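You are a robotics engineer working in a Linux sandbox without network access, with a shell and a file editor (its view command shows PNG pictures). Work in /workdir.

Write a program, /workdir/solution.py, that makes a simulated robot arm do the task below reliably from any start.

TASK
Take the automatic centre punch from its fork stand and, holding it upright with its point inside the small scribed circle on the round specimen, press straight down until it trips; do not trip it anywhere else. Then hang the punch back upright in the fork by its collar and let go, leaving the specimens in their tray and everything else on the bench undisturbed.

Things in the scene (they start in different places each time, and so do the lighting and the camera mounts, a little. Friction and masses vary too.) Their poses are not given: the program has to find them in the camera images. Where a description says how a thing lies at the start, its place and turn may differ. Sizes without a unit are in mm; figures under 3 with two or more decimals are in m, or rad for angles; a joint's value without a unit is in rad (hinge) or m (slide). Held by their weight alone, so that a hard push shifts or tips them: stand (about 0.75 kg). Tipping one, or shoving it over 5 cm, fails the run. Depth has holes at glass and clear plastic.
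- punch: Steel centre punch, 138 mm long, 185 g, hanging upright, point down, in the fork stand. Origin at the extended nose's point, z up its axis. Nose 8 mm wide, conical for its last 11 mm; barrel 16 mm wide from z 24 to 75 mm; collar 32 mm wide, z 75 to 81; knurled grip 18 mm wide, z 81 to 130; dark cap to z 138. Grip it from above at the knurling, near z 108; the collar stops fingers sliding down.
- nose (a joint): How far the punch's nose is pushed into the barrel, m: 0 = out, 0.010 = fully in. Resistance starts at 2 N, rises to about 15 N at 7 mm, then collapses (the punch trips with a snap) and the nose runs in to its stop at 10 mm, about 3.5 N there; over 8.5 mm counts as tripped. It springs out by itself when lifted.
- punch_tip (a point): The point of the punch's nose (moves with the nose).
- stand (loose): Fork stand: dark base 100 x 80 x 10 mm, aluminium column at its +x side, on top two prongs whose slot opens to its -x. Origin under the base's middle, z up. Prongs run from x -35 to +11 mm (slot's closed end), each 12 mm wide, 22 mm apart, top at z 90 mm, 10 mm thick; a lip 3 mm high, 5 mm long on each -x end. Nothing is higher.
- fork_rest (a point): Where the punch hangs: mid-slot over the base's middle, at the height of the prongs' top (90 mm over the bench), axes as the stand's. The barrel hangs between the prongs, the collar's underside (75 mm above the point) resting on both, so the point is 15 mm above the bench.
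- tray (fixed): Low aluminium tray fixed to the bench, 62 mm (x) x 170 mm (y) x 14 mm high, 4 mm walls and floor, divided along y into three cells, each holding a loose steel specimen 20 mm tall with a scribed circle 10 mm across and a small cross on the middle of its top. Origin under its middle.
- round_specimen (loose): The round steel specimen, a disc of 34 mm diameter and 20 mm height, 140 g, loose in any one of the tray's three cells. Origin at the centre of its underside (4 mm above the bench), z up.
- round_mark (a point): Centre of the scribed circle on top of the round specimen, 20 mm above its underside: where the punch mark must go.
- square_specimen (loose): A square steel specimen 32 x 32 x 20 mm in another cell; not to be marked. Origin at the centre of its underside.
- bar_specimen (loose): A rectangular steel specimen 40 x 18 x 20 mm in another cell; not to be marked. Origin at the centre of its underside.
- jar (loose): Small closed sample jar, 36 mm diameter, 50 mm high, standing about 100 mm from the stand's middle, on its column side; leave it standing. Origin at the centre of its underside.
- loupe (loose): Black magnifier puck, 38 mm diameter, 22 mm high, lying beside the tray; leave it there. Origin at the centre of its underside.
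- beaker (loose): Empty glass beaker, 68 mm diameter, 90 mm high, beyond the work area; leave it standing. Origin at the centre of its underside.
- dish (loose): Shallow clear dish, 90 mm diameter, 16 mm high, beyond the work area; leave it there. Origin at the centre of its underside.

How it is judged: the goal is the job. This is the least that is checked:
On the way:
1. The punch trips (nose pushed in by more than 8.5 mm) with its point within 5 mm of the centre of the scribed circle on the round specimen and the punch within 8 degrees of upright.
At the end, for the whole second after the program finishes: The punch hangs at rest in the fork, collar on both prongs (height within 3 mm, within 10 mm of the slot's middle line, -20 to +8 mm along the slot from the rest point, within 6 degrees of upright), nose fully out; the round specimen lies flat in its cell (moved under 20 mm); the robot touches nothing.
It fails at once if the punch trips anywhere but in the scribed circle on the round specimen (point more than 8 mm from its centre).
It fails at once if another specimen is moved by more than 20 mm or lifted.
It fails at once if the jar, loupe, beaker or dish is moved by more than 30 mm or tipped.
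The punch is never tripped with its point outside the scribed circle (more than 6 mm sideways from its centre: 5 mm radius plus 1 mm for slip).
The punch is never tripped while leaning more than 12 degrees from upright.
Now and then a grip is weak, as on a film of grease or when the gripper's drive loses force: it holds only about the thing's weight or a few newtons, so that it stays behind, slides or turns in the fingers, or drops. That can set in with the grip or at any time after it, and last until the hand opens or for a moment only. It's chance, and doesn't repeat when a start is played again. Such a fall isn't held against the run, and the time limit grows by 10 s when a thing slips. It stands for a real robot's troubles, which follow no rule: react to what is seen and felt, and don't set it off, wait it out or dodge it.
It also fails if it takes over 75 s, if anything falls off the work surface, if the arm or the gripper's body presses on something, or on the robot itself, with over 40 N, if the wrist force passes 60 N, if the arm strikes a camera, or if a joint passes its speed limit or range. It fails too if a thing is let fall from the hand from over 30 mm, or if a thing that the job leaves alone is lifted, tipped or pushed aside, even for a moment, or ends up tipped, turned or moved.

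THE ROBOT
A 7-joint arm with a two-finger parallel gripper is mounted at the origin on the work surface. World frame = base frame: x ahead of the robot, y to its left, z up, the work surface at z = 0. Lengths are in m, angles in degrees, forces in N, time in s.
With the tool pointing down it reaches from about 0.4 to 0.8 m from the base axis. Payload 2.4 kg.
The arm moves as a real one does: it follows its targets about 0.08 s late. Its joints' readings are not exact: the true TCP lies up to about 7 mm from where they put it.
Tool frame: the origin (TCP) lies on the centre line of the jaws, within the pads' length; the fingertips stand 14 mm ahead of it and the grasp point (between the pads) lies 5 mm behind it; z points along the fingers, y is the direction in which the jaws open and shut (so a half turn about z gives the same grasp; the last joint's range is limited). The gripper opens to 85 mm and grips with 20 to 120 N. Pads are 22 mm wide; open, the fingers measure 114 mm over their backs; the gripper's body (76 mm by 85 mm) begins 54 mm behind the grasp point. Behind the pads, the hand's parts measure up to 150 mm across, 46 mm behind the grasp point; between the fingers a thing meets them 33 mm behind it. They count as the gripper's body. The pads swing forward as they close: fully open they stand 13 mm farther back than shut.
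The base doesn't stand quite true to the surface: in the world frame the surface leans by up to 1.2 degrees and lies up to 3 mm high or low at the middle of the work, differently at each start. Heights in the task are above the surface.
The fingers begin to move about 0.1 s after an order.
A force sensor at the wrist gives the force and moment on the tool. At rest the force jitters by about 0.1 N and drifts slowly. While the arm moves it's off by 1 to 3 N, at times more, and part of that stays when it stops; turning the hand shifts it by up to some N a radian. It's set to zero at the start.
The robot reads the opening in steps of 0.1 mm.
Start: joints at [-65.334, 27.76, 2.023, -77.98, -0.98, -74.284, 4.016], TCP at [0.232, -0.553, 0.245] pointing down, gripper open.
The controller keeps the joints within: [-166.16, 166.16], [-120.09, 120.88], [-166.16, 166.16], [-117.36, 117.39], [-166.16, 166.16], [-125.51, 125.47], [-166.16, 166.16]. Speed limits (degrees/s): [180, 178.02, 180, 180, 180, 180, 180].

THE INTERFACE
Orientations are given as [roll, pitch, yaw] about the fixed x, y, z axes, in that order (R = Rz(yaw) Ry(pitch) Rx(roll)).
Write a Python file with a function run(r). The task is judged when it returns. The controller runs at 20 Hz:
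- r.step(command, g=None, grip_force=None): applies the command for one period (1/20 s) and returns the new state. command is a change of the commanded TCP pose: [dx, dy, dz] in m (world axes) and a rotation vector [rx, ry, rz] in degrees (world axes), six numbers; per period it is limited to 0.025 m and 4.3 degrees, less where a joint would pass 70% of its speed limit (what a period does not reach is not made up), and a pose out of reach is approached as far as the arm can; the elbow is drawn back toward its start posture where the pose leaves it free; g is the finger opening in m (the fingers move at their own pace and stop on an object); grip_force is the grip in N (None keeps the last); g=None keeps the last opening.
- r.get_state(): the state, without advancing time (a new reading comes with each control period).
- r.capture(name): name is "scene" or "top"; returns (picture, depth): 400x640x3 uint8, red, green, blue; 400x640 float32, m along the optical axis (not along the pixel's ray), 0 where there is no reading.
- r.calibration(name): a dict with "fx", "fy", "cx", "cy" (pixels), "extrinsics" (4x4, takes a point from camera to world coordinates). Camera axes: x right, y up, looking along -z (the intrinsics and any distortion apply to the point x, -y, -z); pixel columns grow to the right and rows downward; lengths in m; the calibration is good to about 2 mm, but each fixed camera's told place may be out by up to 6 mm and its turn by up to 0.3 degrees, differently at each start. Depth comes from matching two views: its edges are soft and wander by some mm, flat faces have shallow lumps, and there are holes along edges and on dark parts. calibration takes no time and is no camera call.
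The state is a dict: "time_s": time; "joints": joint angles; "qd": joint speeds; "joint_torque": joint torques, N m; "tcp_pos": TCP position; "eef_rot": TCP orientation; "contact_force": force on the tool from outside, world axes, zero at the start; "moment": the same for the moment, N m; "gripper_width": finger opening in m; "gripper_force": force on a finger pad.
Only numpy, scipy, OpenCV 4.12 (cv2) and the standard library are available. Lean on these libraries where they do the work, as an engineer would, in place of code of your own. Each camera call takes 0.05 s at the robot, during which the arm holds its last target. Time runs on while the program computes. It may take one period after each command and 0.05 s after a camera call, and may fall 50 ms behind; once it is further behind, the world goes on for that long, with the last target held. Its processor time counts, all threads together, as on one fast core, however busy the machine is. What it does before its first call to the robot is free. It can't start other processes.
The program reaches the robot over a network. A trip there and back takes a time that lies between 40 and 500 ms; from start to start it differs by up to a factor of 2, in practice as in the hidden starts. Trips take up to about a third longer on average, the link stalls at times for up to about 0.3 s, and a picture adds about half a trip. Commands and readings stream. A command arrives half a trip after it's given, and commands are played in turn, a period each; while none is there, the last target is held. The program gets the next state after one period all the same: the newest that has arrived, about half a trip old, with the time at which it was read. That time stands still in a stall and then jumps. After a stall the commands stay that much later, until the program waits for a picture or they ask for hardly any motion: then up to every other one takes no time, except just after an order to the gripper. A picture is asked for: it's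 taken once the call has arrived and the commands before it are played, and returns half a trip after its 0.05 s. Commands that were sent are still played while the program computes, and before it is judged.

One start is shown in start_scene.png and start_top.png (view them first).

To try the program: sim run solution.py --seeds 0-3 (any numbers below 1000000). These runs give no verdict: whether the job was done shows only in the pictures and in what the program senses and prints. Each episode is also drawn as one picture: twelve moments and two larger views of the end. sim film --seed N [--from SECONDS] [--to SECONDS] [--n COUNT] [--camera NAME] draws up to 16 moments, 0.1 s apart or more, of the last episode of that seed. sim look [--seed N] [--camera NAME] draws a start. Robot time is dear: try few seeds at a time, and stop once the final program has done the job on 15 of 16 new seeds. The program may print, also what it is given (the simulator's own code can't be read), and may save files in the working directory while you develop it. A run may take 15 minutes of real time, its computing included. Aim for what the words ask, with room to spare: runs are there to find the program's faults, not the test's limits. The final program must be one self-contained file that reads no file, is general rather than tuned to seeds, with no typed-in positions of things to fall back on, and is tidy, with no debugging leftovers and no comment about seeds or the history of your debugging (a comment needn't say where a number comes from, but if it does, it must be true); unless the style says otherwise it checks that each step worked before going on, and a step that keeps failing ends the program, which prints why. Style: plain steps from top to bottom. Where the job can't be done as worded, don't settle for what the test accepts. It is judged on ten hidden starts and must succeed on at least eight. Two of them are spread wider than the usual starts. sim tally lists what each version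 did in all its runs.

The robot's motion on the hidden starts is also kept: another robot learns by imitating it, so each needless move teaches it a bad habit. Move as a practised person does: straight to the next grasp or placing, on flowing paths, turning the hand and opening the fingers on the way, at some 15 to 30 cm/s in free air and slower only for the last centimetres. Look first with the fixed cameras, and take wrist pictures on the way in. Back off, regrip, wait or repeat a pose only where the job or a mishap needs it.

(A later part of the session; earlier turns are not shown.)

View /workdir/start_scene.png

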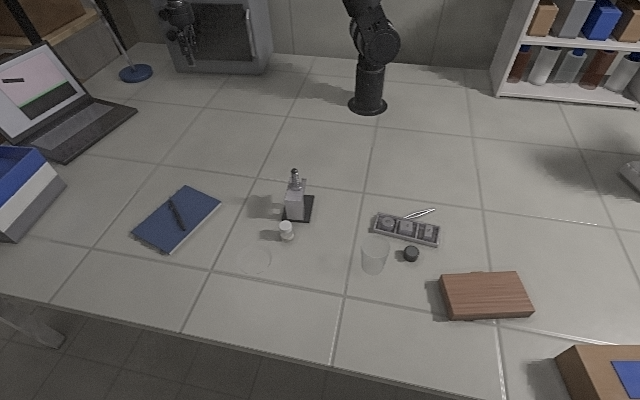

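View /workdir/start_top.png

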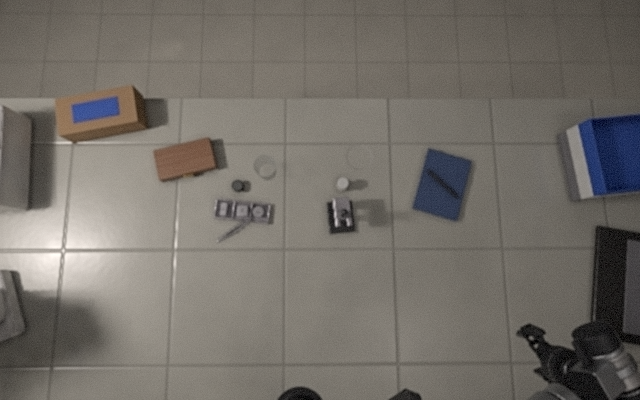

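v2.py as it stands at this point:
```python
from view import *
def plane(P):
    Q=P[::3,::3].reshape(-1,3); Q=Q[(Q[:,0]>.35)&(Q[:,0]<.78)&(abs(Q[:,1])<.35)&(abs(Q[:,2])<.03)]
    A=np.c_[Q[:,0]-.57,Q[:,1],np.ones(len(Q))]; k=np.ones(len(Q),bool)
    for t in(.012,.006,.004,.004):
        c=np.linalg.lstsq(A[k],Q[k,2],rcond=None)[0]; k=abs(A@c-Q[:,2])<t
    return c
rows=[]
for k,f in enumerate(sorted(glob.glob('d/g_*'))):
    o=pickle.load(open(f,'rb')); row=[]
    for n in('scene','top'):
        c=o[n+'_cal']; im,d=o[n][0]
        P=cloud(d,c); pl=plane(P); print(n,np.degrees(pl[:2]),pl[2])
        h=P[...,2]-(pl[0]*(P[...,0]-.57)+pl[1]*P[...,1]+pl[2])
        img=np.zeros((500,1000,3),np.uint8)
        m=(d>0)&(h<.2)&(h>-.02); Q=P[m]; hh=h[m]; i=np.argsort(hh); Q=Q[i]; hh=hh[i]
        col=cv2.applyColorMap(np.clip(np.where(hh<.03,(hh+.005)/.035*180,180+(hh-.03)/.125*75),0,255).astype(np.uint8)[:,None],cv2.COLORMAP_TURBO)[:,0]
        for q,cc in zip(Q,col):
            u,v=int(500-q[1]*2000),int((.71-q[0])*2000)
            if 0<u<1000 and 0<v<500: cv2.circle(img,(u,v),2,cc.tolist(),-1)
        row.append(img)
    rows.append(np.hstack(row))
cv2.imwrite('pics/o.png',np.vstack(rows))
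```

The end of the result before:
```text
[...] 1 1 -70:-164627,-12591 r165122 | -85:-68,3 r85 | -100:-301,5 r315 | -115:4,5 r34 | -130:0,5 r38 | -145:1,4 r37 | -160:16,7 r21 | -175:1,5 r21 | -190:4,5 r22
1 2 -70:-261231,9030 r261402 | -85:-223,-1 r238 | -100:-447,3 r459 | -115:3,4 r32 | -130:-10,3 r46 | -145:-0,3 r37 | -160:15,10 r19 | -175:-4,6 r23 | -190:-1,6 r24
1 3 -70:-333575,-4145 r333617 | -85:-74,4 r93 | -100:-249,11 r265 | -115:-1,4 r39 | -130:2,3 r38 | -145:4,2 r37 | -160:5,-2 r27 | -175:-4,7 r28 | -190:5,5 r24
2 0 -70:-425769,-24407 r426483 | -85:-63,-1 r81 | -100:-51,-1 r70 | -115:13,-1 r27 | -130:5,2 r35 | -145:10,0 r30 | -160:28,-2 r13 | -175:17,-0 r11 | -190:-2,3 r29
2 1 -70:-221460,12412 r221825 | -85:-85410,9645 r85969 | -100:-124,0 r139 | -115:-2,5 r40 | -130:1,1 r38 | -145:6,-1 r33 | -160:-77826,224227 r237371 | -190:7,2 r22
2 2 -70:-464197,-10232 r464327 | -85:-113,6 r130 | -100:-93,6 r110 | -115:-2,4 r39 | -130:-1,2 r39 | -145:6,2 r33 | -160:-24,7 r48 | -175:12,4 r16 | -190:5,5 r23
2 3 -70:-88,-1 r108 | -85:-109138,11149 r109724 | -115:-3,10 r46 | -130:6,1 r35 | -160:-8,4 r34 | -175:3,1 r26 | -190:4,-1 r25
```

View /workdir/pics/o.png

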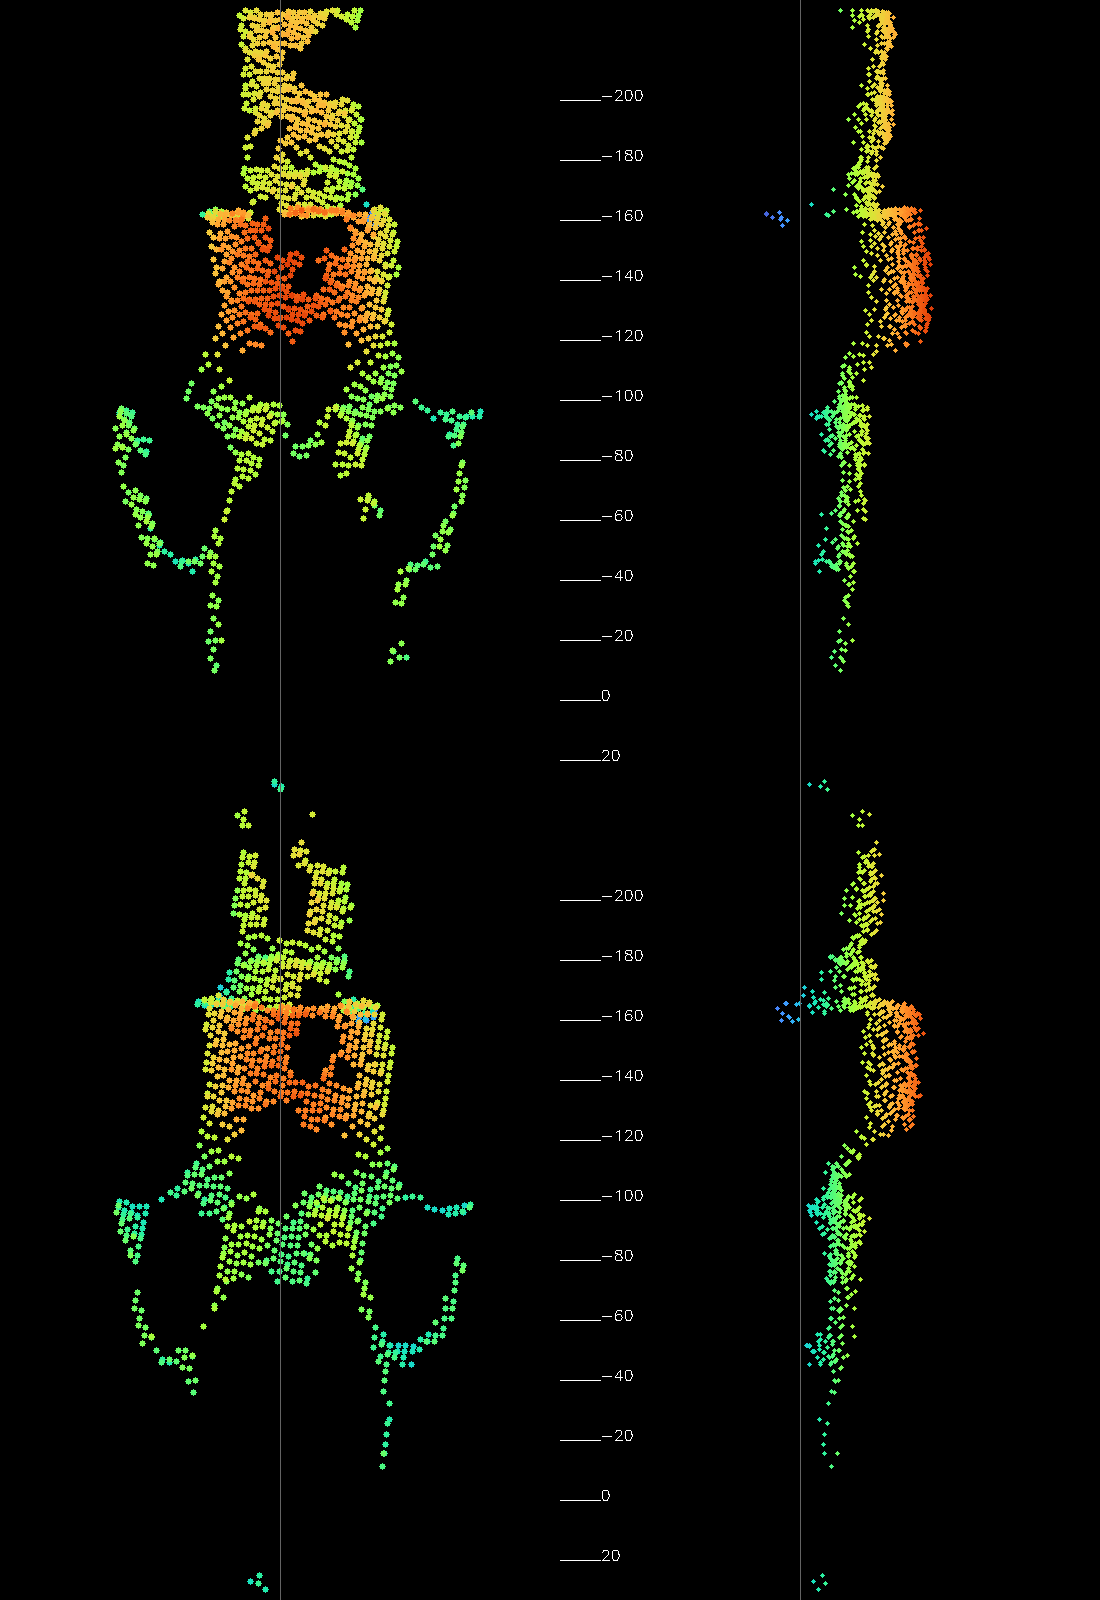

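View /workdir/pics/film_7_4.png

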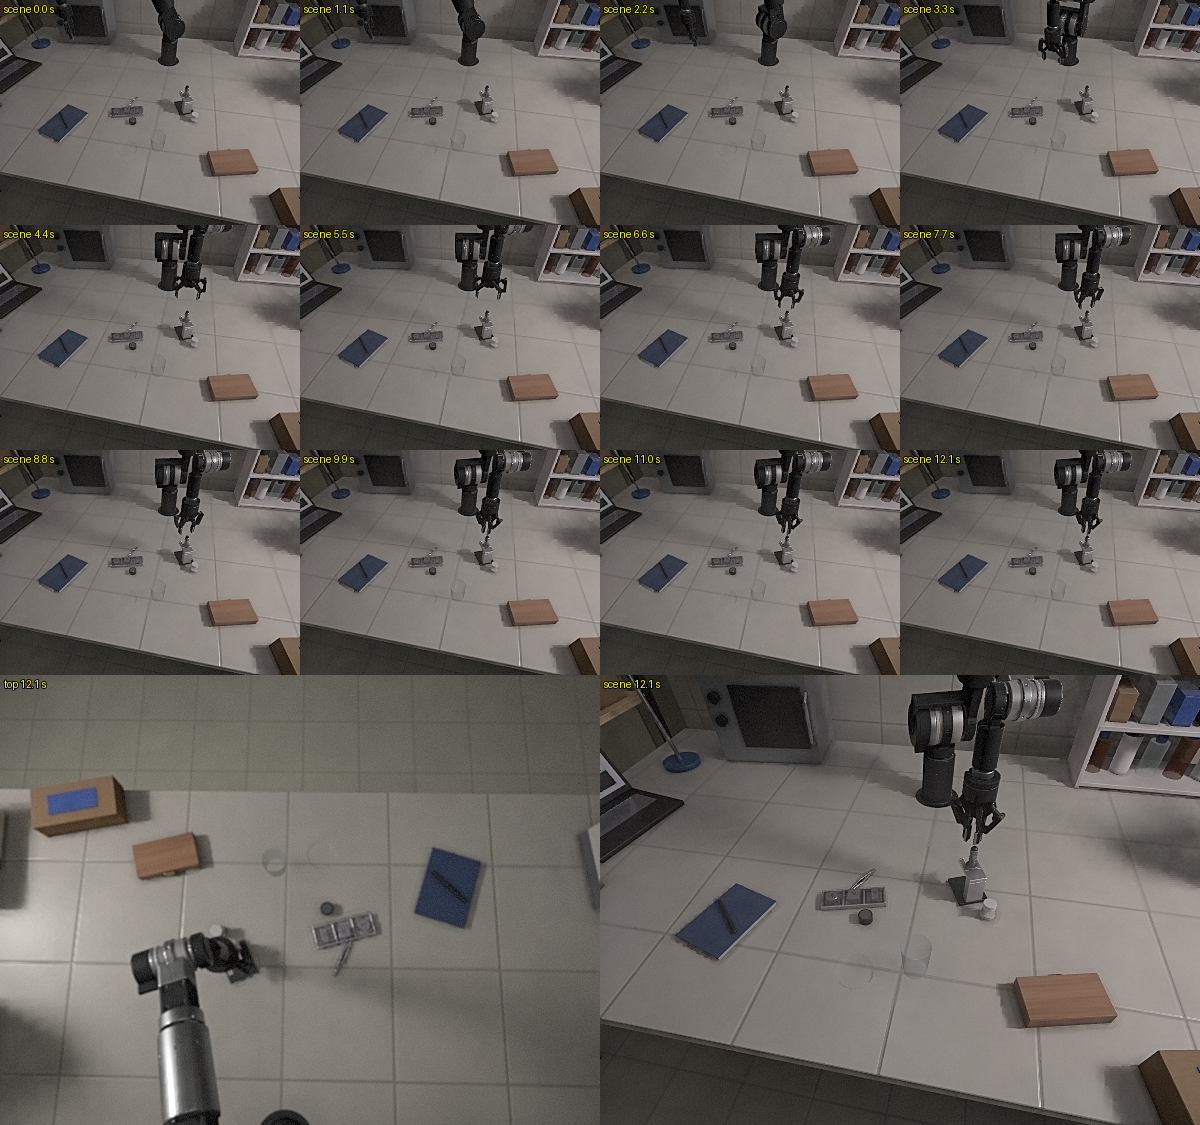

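```bash
cd /workdir; python3 -c "import scipy,numpy;print(scipy.__version__,numpy.__version__)"; cat > vis.py <<'E'
import cv2
import numpy as np
from scipy import ndimage
from scipy.optimize import least_squares
from scipy.spatial.transform import Rotation

MM = 1e-3
UP = np.array([0.0, 0.0, 1.0])

def box(x0, x1, y0, y1, z0, z1):
    return "box", np.float32([[x0, y0, z0], [x1, y1, z1]]) * np.float32(MM)

def rod(diameter, z0, z1):
    return "rod", np.float32([diameter / 2, z0, z1]) * np.float32(MM)

PUNCH = [rod(3, 2, 6), rod(8, 8, 24), rod(16, 24, 75), rod(32, 75, 81), rod(18, 81, 138)]
def stand_model(cx=45,cy=23):
    return [box(-50, 50, -40, 40, 0, 10), box(11, cx, -cy, cy, 10, 90), box(-35, 11, 11, 23, 80, 90), box(-35, 11, -23, -11, 80, 90)]
STAND=stand_model()
TRAY = [box(-31, 31, -85, 85, 0, 4), box(-31, -27, -85, 85, 0, 14), box(27, 31, -85, 85, 0, 14)] + [box(-31, 31, y - 2, y + 2, 0, 14) for y in (-83, -27.7, 27.7, 83)]
SPECIMENS = {"round": [rod(34, 4, 24)], "square": [box(-16, 16, -16, 16, 4, 24)], "bar": [box(-20, 20, -9, 9, 4, 24)]}

def turn(yaw):
    c, s = np.cos(yaw), np.sin(yaw)
    return np.array([[c, -s, 0], [s, c, 0], [0, 0, 1.0]])

def cast(shapes, pos, rot, eye, rays):
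    o = ((eye - pos) @ rot).astype(np.float32)
    d = (rot.T.astype(np.float32) @ rays) + np.float32(1e-9)
    inv = 1 / d
    a = d[0] ** 2 + d[1] ** 2
    mid = -(o[0] * d[0] + o[1] * d[1]) / a
    miss = (o[0] * d[1] - o[1] * d[0]) ** 2 / a
    depth = np.full(rays.shape[1], np.inf, np.float32)
    for kind, size in shapes:
        if kind == "box":
            t0, t1 = (size[0] - o)[:, None] * inv, (size[1] - o)[:, None] * inv
            near, far = np.minimum(t0, t1).max(0), np.maximum(t0, t1).min(0)
        else:
            half = np.sqrt(np.maximum(size[0] ** 2 - miss, 0) / a)
            t0, t1 = (size[1] - o[2]) * inv[2], (size[2] - o[2]) * inv[2]
            near, far = np.maximum(mid - half, np.minimum(t0, t1)), np.minimum(mid + half, np.maximum(t0, t1))
        np.minimum(depth, near, out=depth, where=near < far)
    return depth

class Camera:
    def __init__(self, cal, depth):
        self.cal = cal
        E = np.asarray(cal["extrinsics"], float)
        self.rot, self.eye = E[:3, :3], E[:3, 3]
        p = self.points(depth)[::3, ::3].reshape(-1, 3)
        p = p[(abs(p[:, 0] - .55) < .23) & (abs(p[:, 1]) < .4) & (abs(p[:, 2]) < .03)]
        A = np.c_[p[:, :2] - [.55,0], np.ones(len(p))]
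        keep = np.ones(len(p), bool)
        for tol in (12, 6, 4, 4):
            c = np.linalg.lstsq(A[keep], p[keep, 2], rcond=None)[0]
            keep = abs(A @ c - p[:, 2]) < tol * MM
        self.lean = Rotation.from_rotvec([c[1], -c[0], 0]).as_matrix()
        self.shift = np.array([.55, 0, c[2]]) - self.lean @ [.55, 0, 0]
        self.rot, self.eye = self.lean.T @ self.rot, (self.eye - self.shift) @ self.lean
    def rays(self, u, v):
        c = self.cal
        return np.stack([(u - c["cx"]) / c["fx"], (c["cy"] - v) / c["fy"], -np.ones(np.shape(u))], -1) @ self.rot.T
    def points(self, depth):
        v, u = np.indices(depth.shape)
        return self.eye + self.rays(u, v) * depth[..., None]
    def pixel(self, p):
        q, c = (np.asarray(p) - self.eye) @ self.rot, self.cal
        return np.stack([c["cx"] - c["fx"] * q[..., 0] / q[..., 2], c["cy"] + c["fy"] * q[..., 1] / q[..., 2]], -1)

class Patch:
    def __init__(self, cam, depth, centre, half, rot=np.eye(3), blur=.8, ss=2):
        corners = centre + (np.array(list(np.ndindex(2,2,2))) * 2 - 1) * half @ rot.T
        uv = cam.pixel(corners)
        (u0, v0), (u1, v1) = np.clip([uv.min(0), uv.max(0) + 1], 0, [640, 400]).astype(int)
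        self.sl=np.s_[v0:v1, u0:u1]
        self.seen = depth[self.sl]
        v, u = (np.mgrid[ss * v0:ss * v1, ss * u0:ss * u1] + .5) / ss - .5
        self.rays = np.ascontiguousarray(cam.rays(u, v).reshape(-1, 3).T, np.float32)
        self.eye, self.shape, self.blur,self.ss = cam.eye, u.shape, blur,ss
        self.back = (-cam.eye[2] / self.rays[2]).astype(np.float32)
    def draw(self, bodies):
        d = self.back
        for b in bodies: d = np.minimum(d, cast(*b, self.eye, self.rays))
        return cv2.resize(cv2.GaussianBlur(d.reshape(self.shape), (0, 0), self.ss * self.blur), self.seen.shape[::-1], interpolation=cv2.INTER_AREA)
    def weigh(self, bodies):
        d = self.draw(bodies)
        g = cv2.dilate(np.hypot(*np.gradient(d)),np.ones((3,3),np.uint8))
        self.w = (self.seen > 0) / np.hypot(2.5 * MM, .4 * g)
    def residual(self, bodies):
        return ((self.draw(bodies) - self.seen) * self.w).ravel()

def fit(patch, model, n, rounds=2):
    x = np.zeros(n)
    f = lambda x: patch.residual(model(x))
    def jac(x):
        return np.stack([(f(x+e)-f(x-e))/1.2 for e in np.eye(n)*.6],1)
    for _ in range(rounds):
        patch.weigh(model(x))
        s = least_squares(f, x, jac, loss='cauchy', f_scale=2, max_nfev=6, x_scale=1, method='trf')
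        x = s.x
    return x, s.cost
E
cat > t1.py <<'E'
from vis import *
import pickle,glob,time
rows=[]
for f in sorted(glob.glob('d/*.pkl')):
    o=pickle.load(open(f,'rb')); row=[]
    ct=Camera(o['top_cal'],o['top'][0][1]); d=o['top'][0][1]; P=ct.points(d)
    m=(d>0)&(P[...,2]>.125)&(P[...,2]<.18)&(P[...,0]>.35)&(P[...,0]<.72)&(abs(P[...,1])<.33)
    c=np.median(P[m],0); c[2]=0
    q=P[(abs(P[...,2]-.09)<.006)&(np.linalg.norm(P[...,:2]-c[:2],axis=-1)<.06)].mean(0)-c; yaw=np.arctan2(q[1],q[0])
    for n in('scene','top'):
      cam=Camera(o[n+'_cal'],o[n][0][1])
      for im,d in o[n][:3]:
        t=time.time()
        p=Patch(cam,d,c+[0,0,.075],np.array([.06,.05,.085]),turn(yaw))
        def model(x): return [(stand_model(45+x[5]),c+[x[0]*MM,x[1]*MM,0],turn(yaw+x[2]*.02)),(PUNCH,c+[(x[0]+x[3])*MM,(x[1]+x[4])*MM,.015],np.eye(3))]
        x,cost=fit(p,model,6,3)
        cs=[]
        for b in(.3,.5,.8,1.1,1.4): p.blur=b; cs.append(int(np.log1p(p.residual(model(x))**2/4).sum()))
        p.blur=.8
        print(f[2:8],n,x.round(1),cs,round(time.time()-t,2))
      e=p.draw(model(x))-p.seen
      ec=cv2.applyColorMap(np.clip(e/.04*255+128,0,255).astype(np.uint8),cv2.COLORMAP_JET); ec[p.seen==0]=0
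      a=np.zeros((500,380,3),np.uint8); ec=cv2.resize(ec,None,fx=5,fy=5,interpolation=0)[:500,:380]; a[:ec.shape[0],:ec.shape[1]]=ec; row.append(a)
    rows.append(np.vstack(row))
cv2.imwrite('pics/o.png',np.hstack(rows[:5]))
E
python3 t1.py
```

View /workdir/pics/o.png

```text
1.16.1 2.3.5
g_3954 scene [ 1.   5.5 -1.2 -4.3  1.8  2.3] [1478, 1462, 1449, 1461, 1509] 0.16
g_3954 scene [ 1.6  5.6 -0.8 -4.2  1.5  2.2] [1473, 1456, 1445, 1457, 1502] 0.17
g_3954 scene [ 1.5  6.1 -1.3 -4.4  0.9  2.4] [1441, 1432, 1428, 1445, 1491] 0.15
g_3954 top [ 1.9  1.2  1.  -2.1 -0.8  4.9] [899, 869, 834, 818, 826] 0.09
g_3954 top [ 2.2  1.4  0.8 -5.3  0.7  4.6] [878, 850, 819, 812, 830] 0.1
g_3954 top [ 3.4  1.1  0.3 -3.8  0.5  3.5] [860, 831, 801, 792, 808] 0.1
g_4024 scene [-9.7  0.8 -3.2 -0.4 -0.2  2.1] [1455, 1441, 1434, 1451, 1501] 0.15
g_4024 scene [-10.3   1.5  -2.9   0.5  -1.    4. ] [1575, 1561, 1554, 1574, 1629] 0.15
g_4024 scene [-8.6  0.8 -3.7 -1.8 -1.2  2.5] [1437, 1424, 1418, 1434, 1483] 0.13
g_4024 top [ 3.8 -4.2 -1.6 -2.2  1.6  2.2] [1119, 1093, 1064, 1055, 1068] 0.08
g_4024 top [ 2.1 -3.2 -2.2 -0.4  1.2  2.7] [1067, 1040, 1011, 1005, 1023] 0.08
g_4024 top [ 2.7 -4.6 -3.8 -2.3  0.8  1.2] [1089, 1061, 1032, 1026, 1044] 0.07
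g_4132 scene [-6.1 -4.   3.8  1.8  1.7  6. ] [1114, 1097, 1086, 1102, 1157] 0.09
g_4132 scene [-4.9 -2.9  2.6  0.7  1.   3.9] [1133, 1116, 1109, 1129, 1184] 0.13
g_4132 scene [-5.1 -3.   2.7  0.3  1.4  4.9] [1064, 1048, 1038, 1051, 1097] 0.11
g_4132 top [ 4.1 -5.1  2.2 -1.4  1.1  2.5] [1001, 983, 963, 963, 987] 0.11
g_4132 top [ 3.5 -4.5  2.  -0.9  0.5  4.2] [968, 948, 927, 924, 947] 0.08
g_4132 top [ 3.7 -4.7  2.6  0.2 -0.6  3.3] [1016, 992, 966, 960, 979] 0.09
g_4156 scene [12.5 -3.4 -4.2 -3.3 -0.6  2.2] [1116, 1094, 1076, 1080, 1111] 0.18
g_4156 scene [12.4 -3.6 -3.7 -3.6  0.3  2.9] [1102, 1082, 1069, 1078, 1114] 0.14
g_4156 scene [11.7 -3.4 -3.6 -2.8 -0.3  4.2] [1106, 1087, 1075, 1085, 1123] 0.15
g_4156 top [ 7.6  5.7 -2.4 -5.9 -2.9  2.4] [552, 523, 499, 499, 525] 0.1
g_4156 top [ 8.4  5.  -2.9 -4.5 -1.6  3.1] [484, 464, 447, 449, 476] 0.09
g_4156 top [ 7.2  5.6 -4.2 -4.3 -1.5  4.5] [512, 495, 482, 487, 514] 0.09
h_4057 scene [-0.3 -0.5  8.   0.9  1.1  1.7] [1639, 1622, 1612, 1627, 1673] 0.13
h_4057 scene [-0.5 -0.4  7.4  1.4  0.3  2. ] [1620, 1607, 1601, 1619, 1670] 0.15
h_4057 top [-0.1  1.4  7.1  1.   0.5  3.5] [1089, 1060, 1028, 1016, 1030] 0.1
h_4057 top [ 0.1  1.3  8.6  0.7 -1.4  2.8] [1082, 1057, 1030, 1022, 1037] 0.11
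h_4108 scene [ 2.6  7.3 -1.9 -1.7 -1.7  2.3] [1416, 1408, 1408, 1425, 1469] 0.14
h_4108 scene [ 3.2  7.1 -2.3 -1.8 -1.6  2.3] [1370, 1359, 1354, 1367, 1408] 0.12
h_4108 top [ 1.   4.5 -1.7 -0.6 -3.3  3.5] [1081, 1053, 1023, 1014, 1033] 0.09
h_4108 top [ 0.6  4.4 -1.4 -1.3 -1.5  3.2] [1091, 1067, 1040, 1032, 1048] 0.11
h_4498 scene [ 9.6  1.3 -2.2 -4.7  1.3  3.4] [1169, 1158, 1153, 1170, 1216] 0.15
h_4498 scene [ 9.1  1.1 -1.9 -1.8  1.7  2.7] [1238, 1224, 1218, 1238, 1292] 0.1
h_4498 top [ 4.3 -2.5 -3.3 -3.7  0.9  2.4] [479, 448, 419, 415, 442] 0.08
h_4498 top [ 4.2 -2.9 -3.2 -5.1  0.5  3.5] [522, 493, 465, 463, 492] 0.09
```

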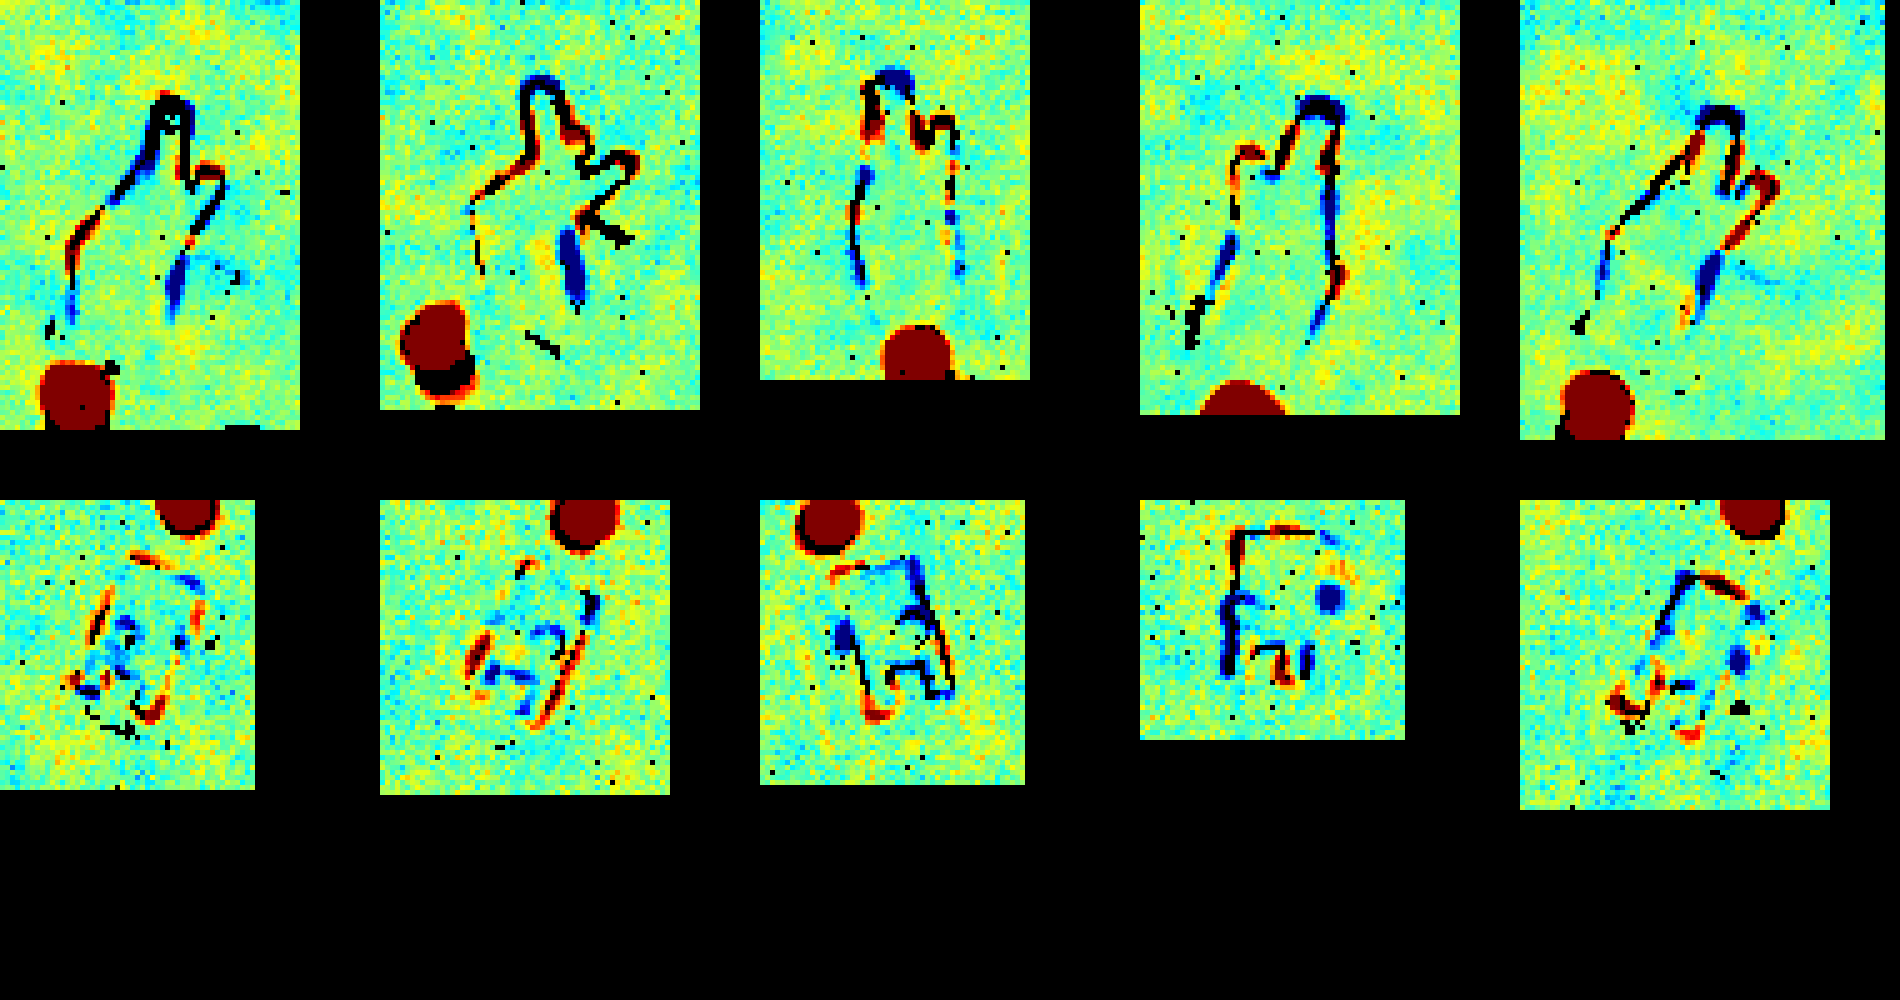

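```bash
cd /workdir; cat > t2.py <<'E'
from vis import *
import pickle,glob,time,itertools
np.set_printoptions(suppress=True,linewidth=200)
S=[];H=[]
for f in sorted(glob.glob('d/*.pkl')):
    o=pickle.load(open(f,'rb')); row=[]
    ct=Camera(o['top_cal'],o['top'][0][1]); d=o['top'][0][1]; P=ct.points(d)
    m=(d>0)&(P[...,2]>.125)&(P[...,2]<.18)&(P[...,0]>.35)&(P[...,0]<.72)&(abs(P[...,1])<.33)
    c=np.median(P[m],0); c[2]=0
    q=P[(abs(P[...,2]-.09)<.006)&(np.linalg.norm(P[...,:2]-c[:2],axis=-1)<.06)].mean(0)-c; yaw=np.arctan2(q[1],q[0])
    cam=Camera(o['scene_cal'],o['scene'][0][1])
    for im,d in o['scene'][:2]:
        p=Patch(cam,d,c+[0,0,.075],np.array([.06,.05,.085]),turn(yaw))
        def model(x): return [([box(-50, 50, -40, 40, 0, 10), box(25+x[6], 48+x[5], -23-x[7], 23+x[7], 10, 80),box(11,48+x[5],-23,23,80,90), box(-35, 11, 11, 23, 80, 90), box(-35, 11, -23, -11, 80, 90),box(-35,-30,11,23,90,93),box(-35,-30,-23,-11,90,93)],c+[x[0]*MM,x[1]*MM,0],turn(yaw+x[2]*.02)),(PUNCH[:-1]+[rod(18,81,130),rod(14+x[8],130,137)],c+[(x[0]+x[3])*MM,(x[1]+x[4])*MM,.015],np.eye(3))]
        x,cost=fit(p,model,9,4); S.append(x); print(f,x.round(1))
    for (im,d),_,s in o.get('h',[]):
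        R=cam.lean.T@Rotation.from_euler('xyz',s['eef_rot'],degrees=True).as_matrix(); t=(s['tcp_pos']-cam.shift)@cam.lean; w=s['gripper_width']*500
        sw=57.2*(np.sqrt(1-(6.3/57.2)**2)-np.sqrt(1-((w-6.3+2)/57.2)**2))
        p=Patch(cam,d,t+[0,0,.16],np.array([.04,.05,.04]))
        def model(x): return [([rod(75+x[3],-160,-118),rod(46+x[4],-260,-160),box(-15,15,-40,40,-118,-75)],t+x[:3]*MM,R)]
        x,cost=fit(p,model,5,4)
        p2=Patch(cam,d,t+[0,0,.002],np.array([.012,.06,.014]),R)
        def model2(x): return [([box(-11,11,w,w+13+x[3],-40,14-sw),box(-11,11,-w-13-x[3],-w,-40,14-sw)],t+x[:3]*MM,R)]
        y,cost=fit(p2,model2,4,5)
        print('   hand',x.round(1),y.round(1),round(sw,1))
        for pp,e in((p,p.draw(model(x))),(p2,p2.draw(model2(y)))):
          e=e-pp.seen
          ec=cv2.applyColorMap(np.clip(e/.04*255+128,0,255).astype(np.uint8),cv2.COLORMAP_JET); ec[pp.seen==0]=0
          a=np.zeros((400,380,3),np.uint8); ec=cv2.resize(ec,None,fx=5,fy=5,interpolation=0)[:400,:380]; a[:ec.shape[0],:ec.shape[1]]=ec; H.append(a)
print(np.median(S,0))
cv2.imwrite('pics/o.png',np.vstack([np.hstack(H[i:i+4]) for i in(0,4,8,12)]))
E
python3 t2.py
```

View /workdir/pics/o.png

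```text
d/g_395428.pkl [ 1.1  6.1 -0.6 -4.9  1.5 -0.2 -8.2 -1.5  3.2]
d/g_395428.pkl [ 1.6  6.  -0.6 -4.4  1.  -0.6 -2.6 -0.3  2.8]
d/g_402445.pkl [-10.    1.4  -2.9  -0.2  -0.2  -0.2   0.4   0.1  -0.2]
d/g_402445.pkl [-10.4   2.1  -2.7   0.4  -1.4   1.3   1.9   0.6   2.1]
d/g_413265.pkl [-5.8 -3.6  3.8  1.2  1.3  2.6 -5.2 -0.5  2.3]
d/g_413265.pkl [ -4.8  -2.6   2.8  -0.    0.5   1.  -12.   -1.2  -0.9]
d/g_415662.pkl [12.4 -3.8 -4.  -4.4  0.3 -0.8  1.2  0.5 -5.2]
d/g_415662.pkl [12.7 -4.  -3.6 -4.5  0.8 -0.5 -1.8 -0.6 -2.6]
d/h_405745.pkl [-0.9  0.2  8.3  1.1  0.8 -0.3 -4.8 -0.6  1. ]
d/h_405745.pkl [-0.6  0.1  7.6  1.1 -0.2 -0.7 -2.  -0.1  0.9]
   hand [ 2.4 -4.8  1.8  3.3  3.7] [-4.  -4.   1.4  1.4] 14.3
   hand [ 1.9 -4.5  2.   2.7  5.9] [ 4.1 -6.9 11.9  2. ] 3.5
   hand [ 1.9 -4.4  1.9  2.8  5.7] [ 2.7 -6.6  5.7 -0.7] 3.5
   hand [ 2.5 -5.2  2.   1.9  4.7] [ 5.2 -5.9 16.3  3.5] -0.2
d/h_410870.pkl [ 1.8  6.3 -2.1 -2.  -0.4  0.5  2.2 -0.2 -6.1]
d/h_410870.pkl [ 2.6  6.2 -2.4 -2.2 -0.6  0.5 -1.  -0.7 -4.4]
   hand [-1.2 -3.8  4.3  2.8  5.3] [-2.  -4.5  8.2 -1.4] 14.3
   hand [-1.2 -4.2  4.3  2.6  4. ] [ 1.2 -2.5 14.2  1.2] 3.5
   hand [-1.4 -3.7  4.6  2.5  4.2] [-0.5 -4.3  8.4  0.4] 3.5
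   hand [-1.  -4.5  4.6  2.3  4.2] [ 0.2 -2.  13.3  1.7] -0.2
d/h_449865.pkl [ 9.3  1.9 -1.7 -5.   0.8  1.   3.  -0.5 -1.8]
d/h_449865.pkl [ 8.7  1.5 -1.8 -2.7  0.8  0.1  1.1  0.2 -1.6]
   hand [ 0.1 -4.4  0.5  4.   8.9] [ 2.1 -1.7  4.1 -0.8] 14.3
   hand [ 0.7 -3.   0.5  1.6  6.1] [ 1.7 -2.1  4.7 -1. ] 3.5
   hand [ 0.7 -3.2  0.6  2.6  4.9] [-3.7 -3.8  5.9  0.1] 3.5
   hand [ 1.2 -3.6  0.5  1.5  6.1] [ 2.2 -1.4 10.2 -0.1] -0.2
[ 1.35909867  1.44611113 -1.71779592 -2.10660911  0.63713982 -0.04617779 -1.38269835 -0.41112835 -0.52814043]
```

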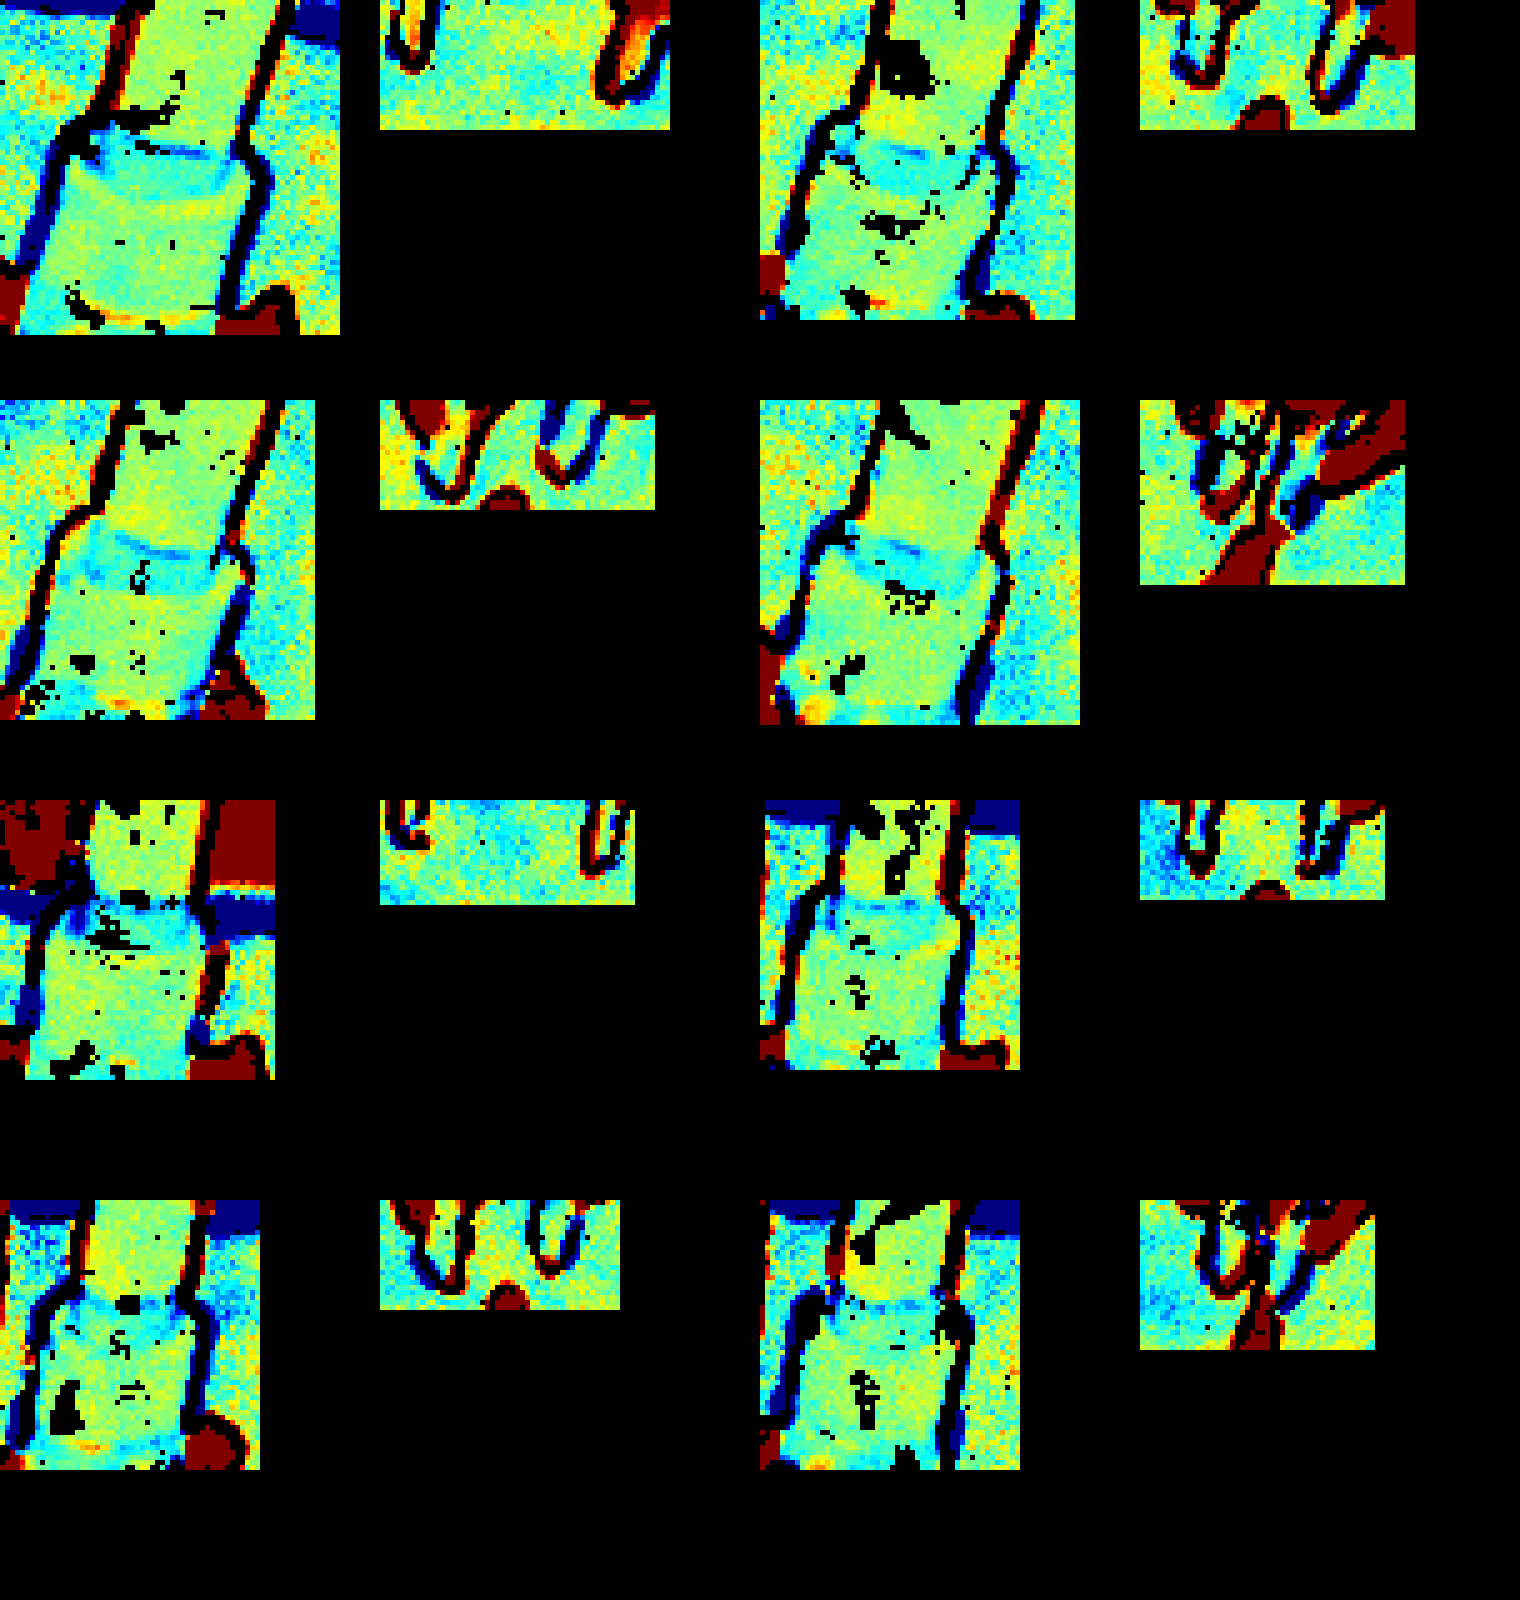

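```bash
cd /workdir; cat > grab3.py <<'E'
import numpy as np, pickle, cv2
from scipy.spatial.transform import Rotation as Ro
def run(r):
    out={}; s=r.get_state()
    for n in ("scene","top"):
        out[n+'_cal']=r.calibration(n); out[n]=[r.capture(n) for i in range(2)]
    cur=[s['tcp_pos'].copy(),Ro.from_euler('xyz',s['eef_rot'],degrees=True)]
    def go(p,yaw,T,g):
        R=Ro.from_euler('xyz',[180,0,yaw],degrees=True); rv=(R*cur[1].inv()).as_rotvec(degrees=True); dp=p-cur[0]
        t=np.linspace(0,1,int(T*20)+1); u=np.diff(3*t**2-2*t**3)
        for k in u: r.step(np.r_[dp*k,rv*k],g=g)
        cur[:]=[p,R]
        for i in range(8): r.step(np.zeros(6))
    go(np.array([.37,-.33,.2]),0,1.5,0); go(np.array([.37,-.33,.035]),0,1.2,0)
    f0=r.get_state()['contact_force']; z=.035; L=[]
    for i in range(200):
        s=r.step([0,0,-.0002,0,0,0]); z-=.0002
        L.append((z*1e3,s['tcp_pos'][2]*1e3,s['contact_force'][2]-f0[2]))
        if L[-1][2]>4: break
    for i in range(8):
        s=r.step(np.zeros(6)); L.append((z*1e3,s['tcp_pos'][2]*1e3,s['contact_force'][2]-f0[2]))
    print(np.round(L[-16:],2))
    out['touch']=L; out['h']=[]
    for k in range(3):
        out['h'].append((r.capture('scene'),None,r.get_state()))
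    pickle.dump(out,open('d/t_%d.pkl'%int(abs(out['top_cal']['extrinsics'][0][3])*1e6),'wb'))
E
sim run grab3.py --seeds 7-9
cat > t3.py <<'E'
from vis import *
import pickle,glob
np.set_printoptions(suppress=True,linewidth=200)
for f in sorted(glob.glob('d/[ht]*.pkl')):
    o=pickle.load(open(f,'rb'))
    cam=Camera(o['scene_cal'],o['scene'][0][1])
    for (im,d),_,s in o.get('h',[]):
        R=cam.lean.T@Rotation.from_euler('xyz',s['eef_rot'],degrees=True).as_matrix(); t=(s['tcp_pos']-cam.shift)@cam.lean
        p=Patch(cam,d,t+[0,0,.16],np.array([.04,.05,.04]))
        def model(x): return [([rod(76+x[3],-160,-118+x[6]),rod(46+x[4],-180,-160),rod(50+x[5],-260,-180),box(-15,15,-40,40,-118,-75)],t+x[:3]*MM,R)]
        x,cost=fit(p,model,7,4)
        print(f,x.round(1),'shoulder height',round(t[2]*1e3+x[2]+160,1))
E
python3 t3.py
```

```text
seed 7: ran (14.5 s)
  peaks (forces smoothed over 0.04 s; joint_speed as a share of its limit): {'wrist_N': 25.3, 'joint_speed': 0.21}
  printed:
    [[ 6.4   8.53  0.09]
     [ 6.2   7.7   0.23]
     [ 6.    7.7   0.13]
     [ 5.8   7.71  0.09]
     [ 5.6   7.69  0.07]
     [ 5.4   7.57  0.11]
     [ 5.2   7.37  3.62]
     [ 5.    7.34  6.1 ]
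     [ 5.    7.34  6.1 ]
     [ 5.    7.3  10.91]
     [ 5.    7.28 13.46]
     [ 5.    7.26 15.39]
     [ 5.    7.24 18.35]
     [ 5.    7.24 19.9 ]
     [ 5.    7.22 22.21]
     [ 5.    7.21 24.75]]
seed 8: ran (13.77 s)
  peaks (forces smoothed over 0.04 s; joint_speed as a share of its limit): {'wrist_N': 28.67, 'joint_speed': 0.21}
  printed:
    [[13.2  16.19  0.36]
     [13.   15.95  0.36]
     [12.8  15.79  0.4 ]
     [12.6  15.55  0.48]
     [12.4  15.38  0.35]
     [12.2  15.19  0.53]
     [12.   15.    2.61]
     [11.8  14.96  6.37]
     [11.8  14.94  8.7 ]
     [11.8  14.93 10.53]
     [11.8  14.92 12.88]
     [11.8  14.9  15.68]
     [11.8  14.89 17.67]
     [11.8  14.88 19.95]
     [11.8  14.88 20.39]
     [11.8  14.88 20.39]]
seed 9: ran (12.43 s)
  peaks (forces smoothed over 0.04 s; joint_speed as a share of its limit): {'wrist_N': 17.78, 'joint_speed': 0.2}
  printed:
    [[17.4  18.92 -0.17]
     [17.2  18.72 -0.15]
     [17.   18.52 -0.19]
     [16.8  18.35 -0.22]
     [16.6  18.12 -0.28]
     [16.4  17.92 -0.32]
     [16.2  17.76  1.02]
     [16.   17.71  5.39]
     [16.   17.69  7.28]
     [16.   17.67  9.36]
     [16.   17.65 12.16]
     [16.   17.64 14.39]
     [16.   17.62 16.35]
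     [16.   17.62 17.29]
     [16.   17.62 16.63]
     [16.   17.63 16.16]]
seed 7 drawn, picture: /workdir/pics/film_10_7.png
seed 8 drawn, picture: /workdir/pics/film_10_8.png
seed 9 drawn, picture: /workdir/pics/film_10_9.png
3 run
d/h_405745.pkl [ 2.1 -4.8  2.3  2.2 -0.6  2.   1.9] shoulder height 387.0
d/h_405745.pkl [ 1.6 -4.7  2.2  1.7  1.4  4.   0.6] shoulder height 341.8
d/h_405745.pkl [ 1.4 -4.5  2.3  2.3  1.5  4.   1.2] shoulder height 341.9
d/h_405745.pkl [ 2.5 -5.1  2.2  0.7 -0.2  2.1  0.7] shoulder height 341.7
d/h_410870.pkl [-1.1 -3.5  4.3  1.7 -1.8  3.6 -0.2] shoulder height 383.6
d/h_410870.pkl [-0.9 -4.   4.6  1.1 -0.3  1.7 -0. ] shoulder height 338.9
d/h_410870.pkl [-1.4 -3.6  4.5  1.8 -1.1  1.9 -0.8] shoulder height 338.8
d/h_410870.pkl [-0.9 -4.4  4.6  1.6  0.2  1.7 -0.7] shoulder height 338.9
d/h_449865.pkl [-0.2 -4.   1.2  2.5 -1.4  7.7  2.5] shoulder height 386.1
d/h_449865.pkl [ 0.8 -2.9  0.4  0.6  0.   2.8 -0.6] shoulder height 340.2
d/h_449865.pkl [ 1.  -3.   0.9  1.1 -2.3  2.4  0.1] shoulder height 340.8
d/h_449865.pkl [ 1.2 -3.4  0.6  0.6 -0.1  3.6  0.1] shoulder height 340.6
d/t_380815.pkl [-8.2  1.6  1.5 -0.7  0.4  3.2  0.3] shoulder height 172.4
d/t_380815.pkl [-7.8  0.9  1.7  0.   0.1  4.5 -1. ] shoulder height 172.5
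d/t_380815.pkl [-7.9  1.3  2.3 -2.5  1.   3.6  1.2] shoulder height 173.2
d/t_422255.pkl [-6.5  1.6 -1.5  1.5  0.2  3.1  2.1] shoulder height 171.9
d/t_422255.pkl [-5.9  2.2 -1.7  1.6 -2.   3.8  3.1] shoulder height 171.7
d/t_422255.pkl [-5.3  2.  -2.1  2.8 -0.8  1.9  1.4] shoulder height 171.4
d/t_435795.pkl [-2.7 -1.5 -4.4 -2.2 -3.   1.  -0.2] shoulder height 173.7
d/t_435795.pkl [-3.8 -2.7 -4.6  1.4  0.7  3.7  0.8] shoulder height 173.6
d/t_435795.pkl [-2.2 -1.8 -4.8 -0.7 -1.2  1.4  1.7] shoulder height 173.3
```

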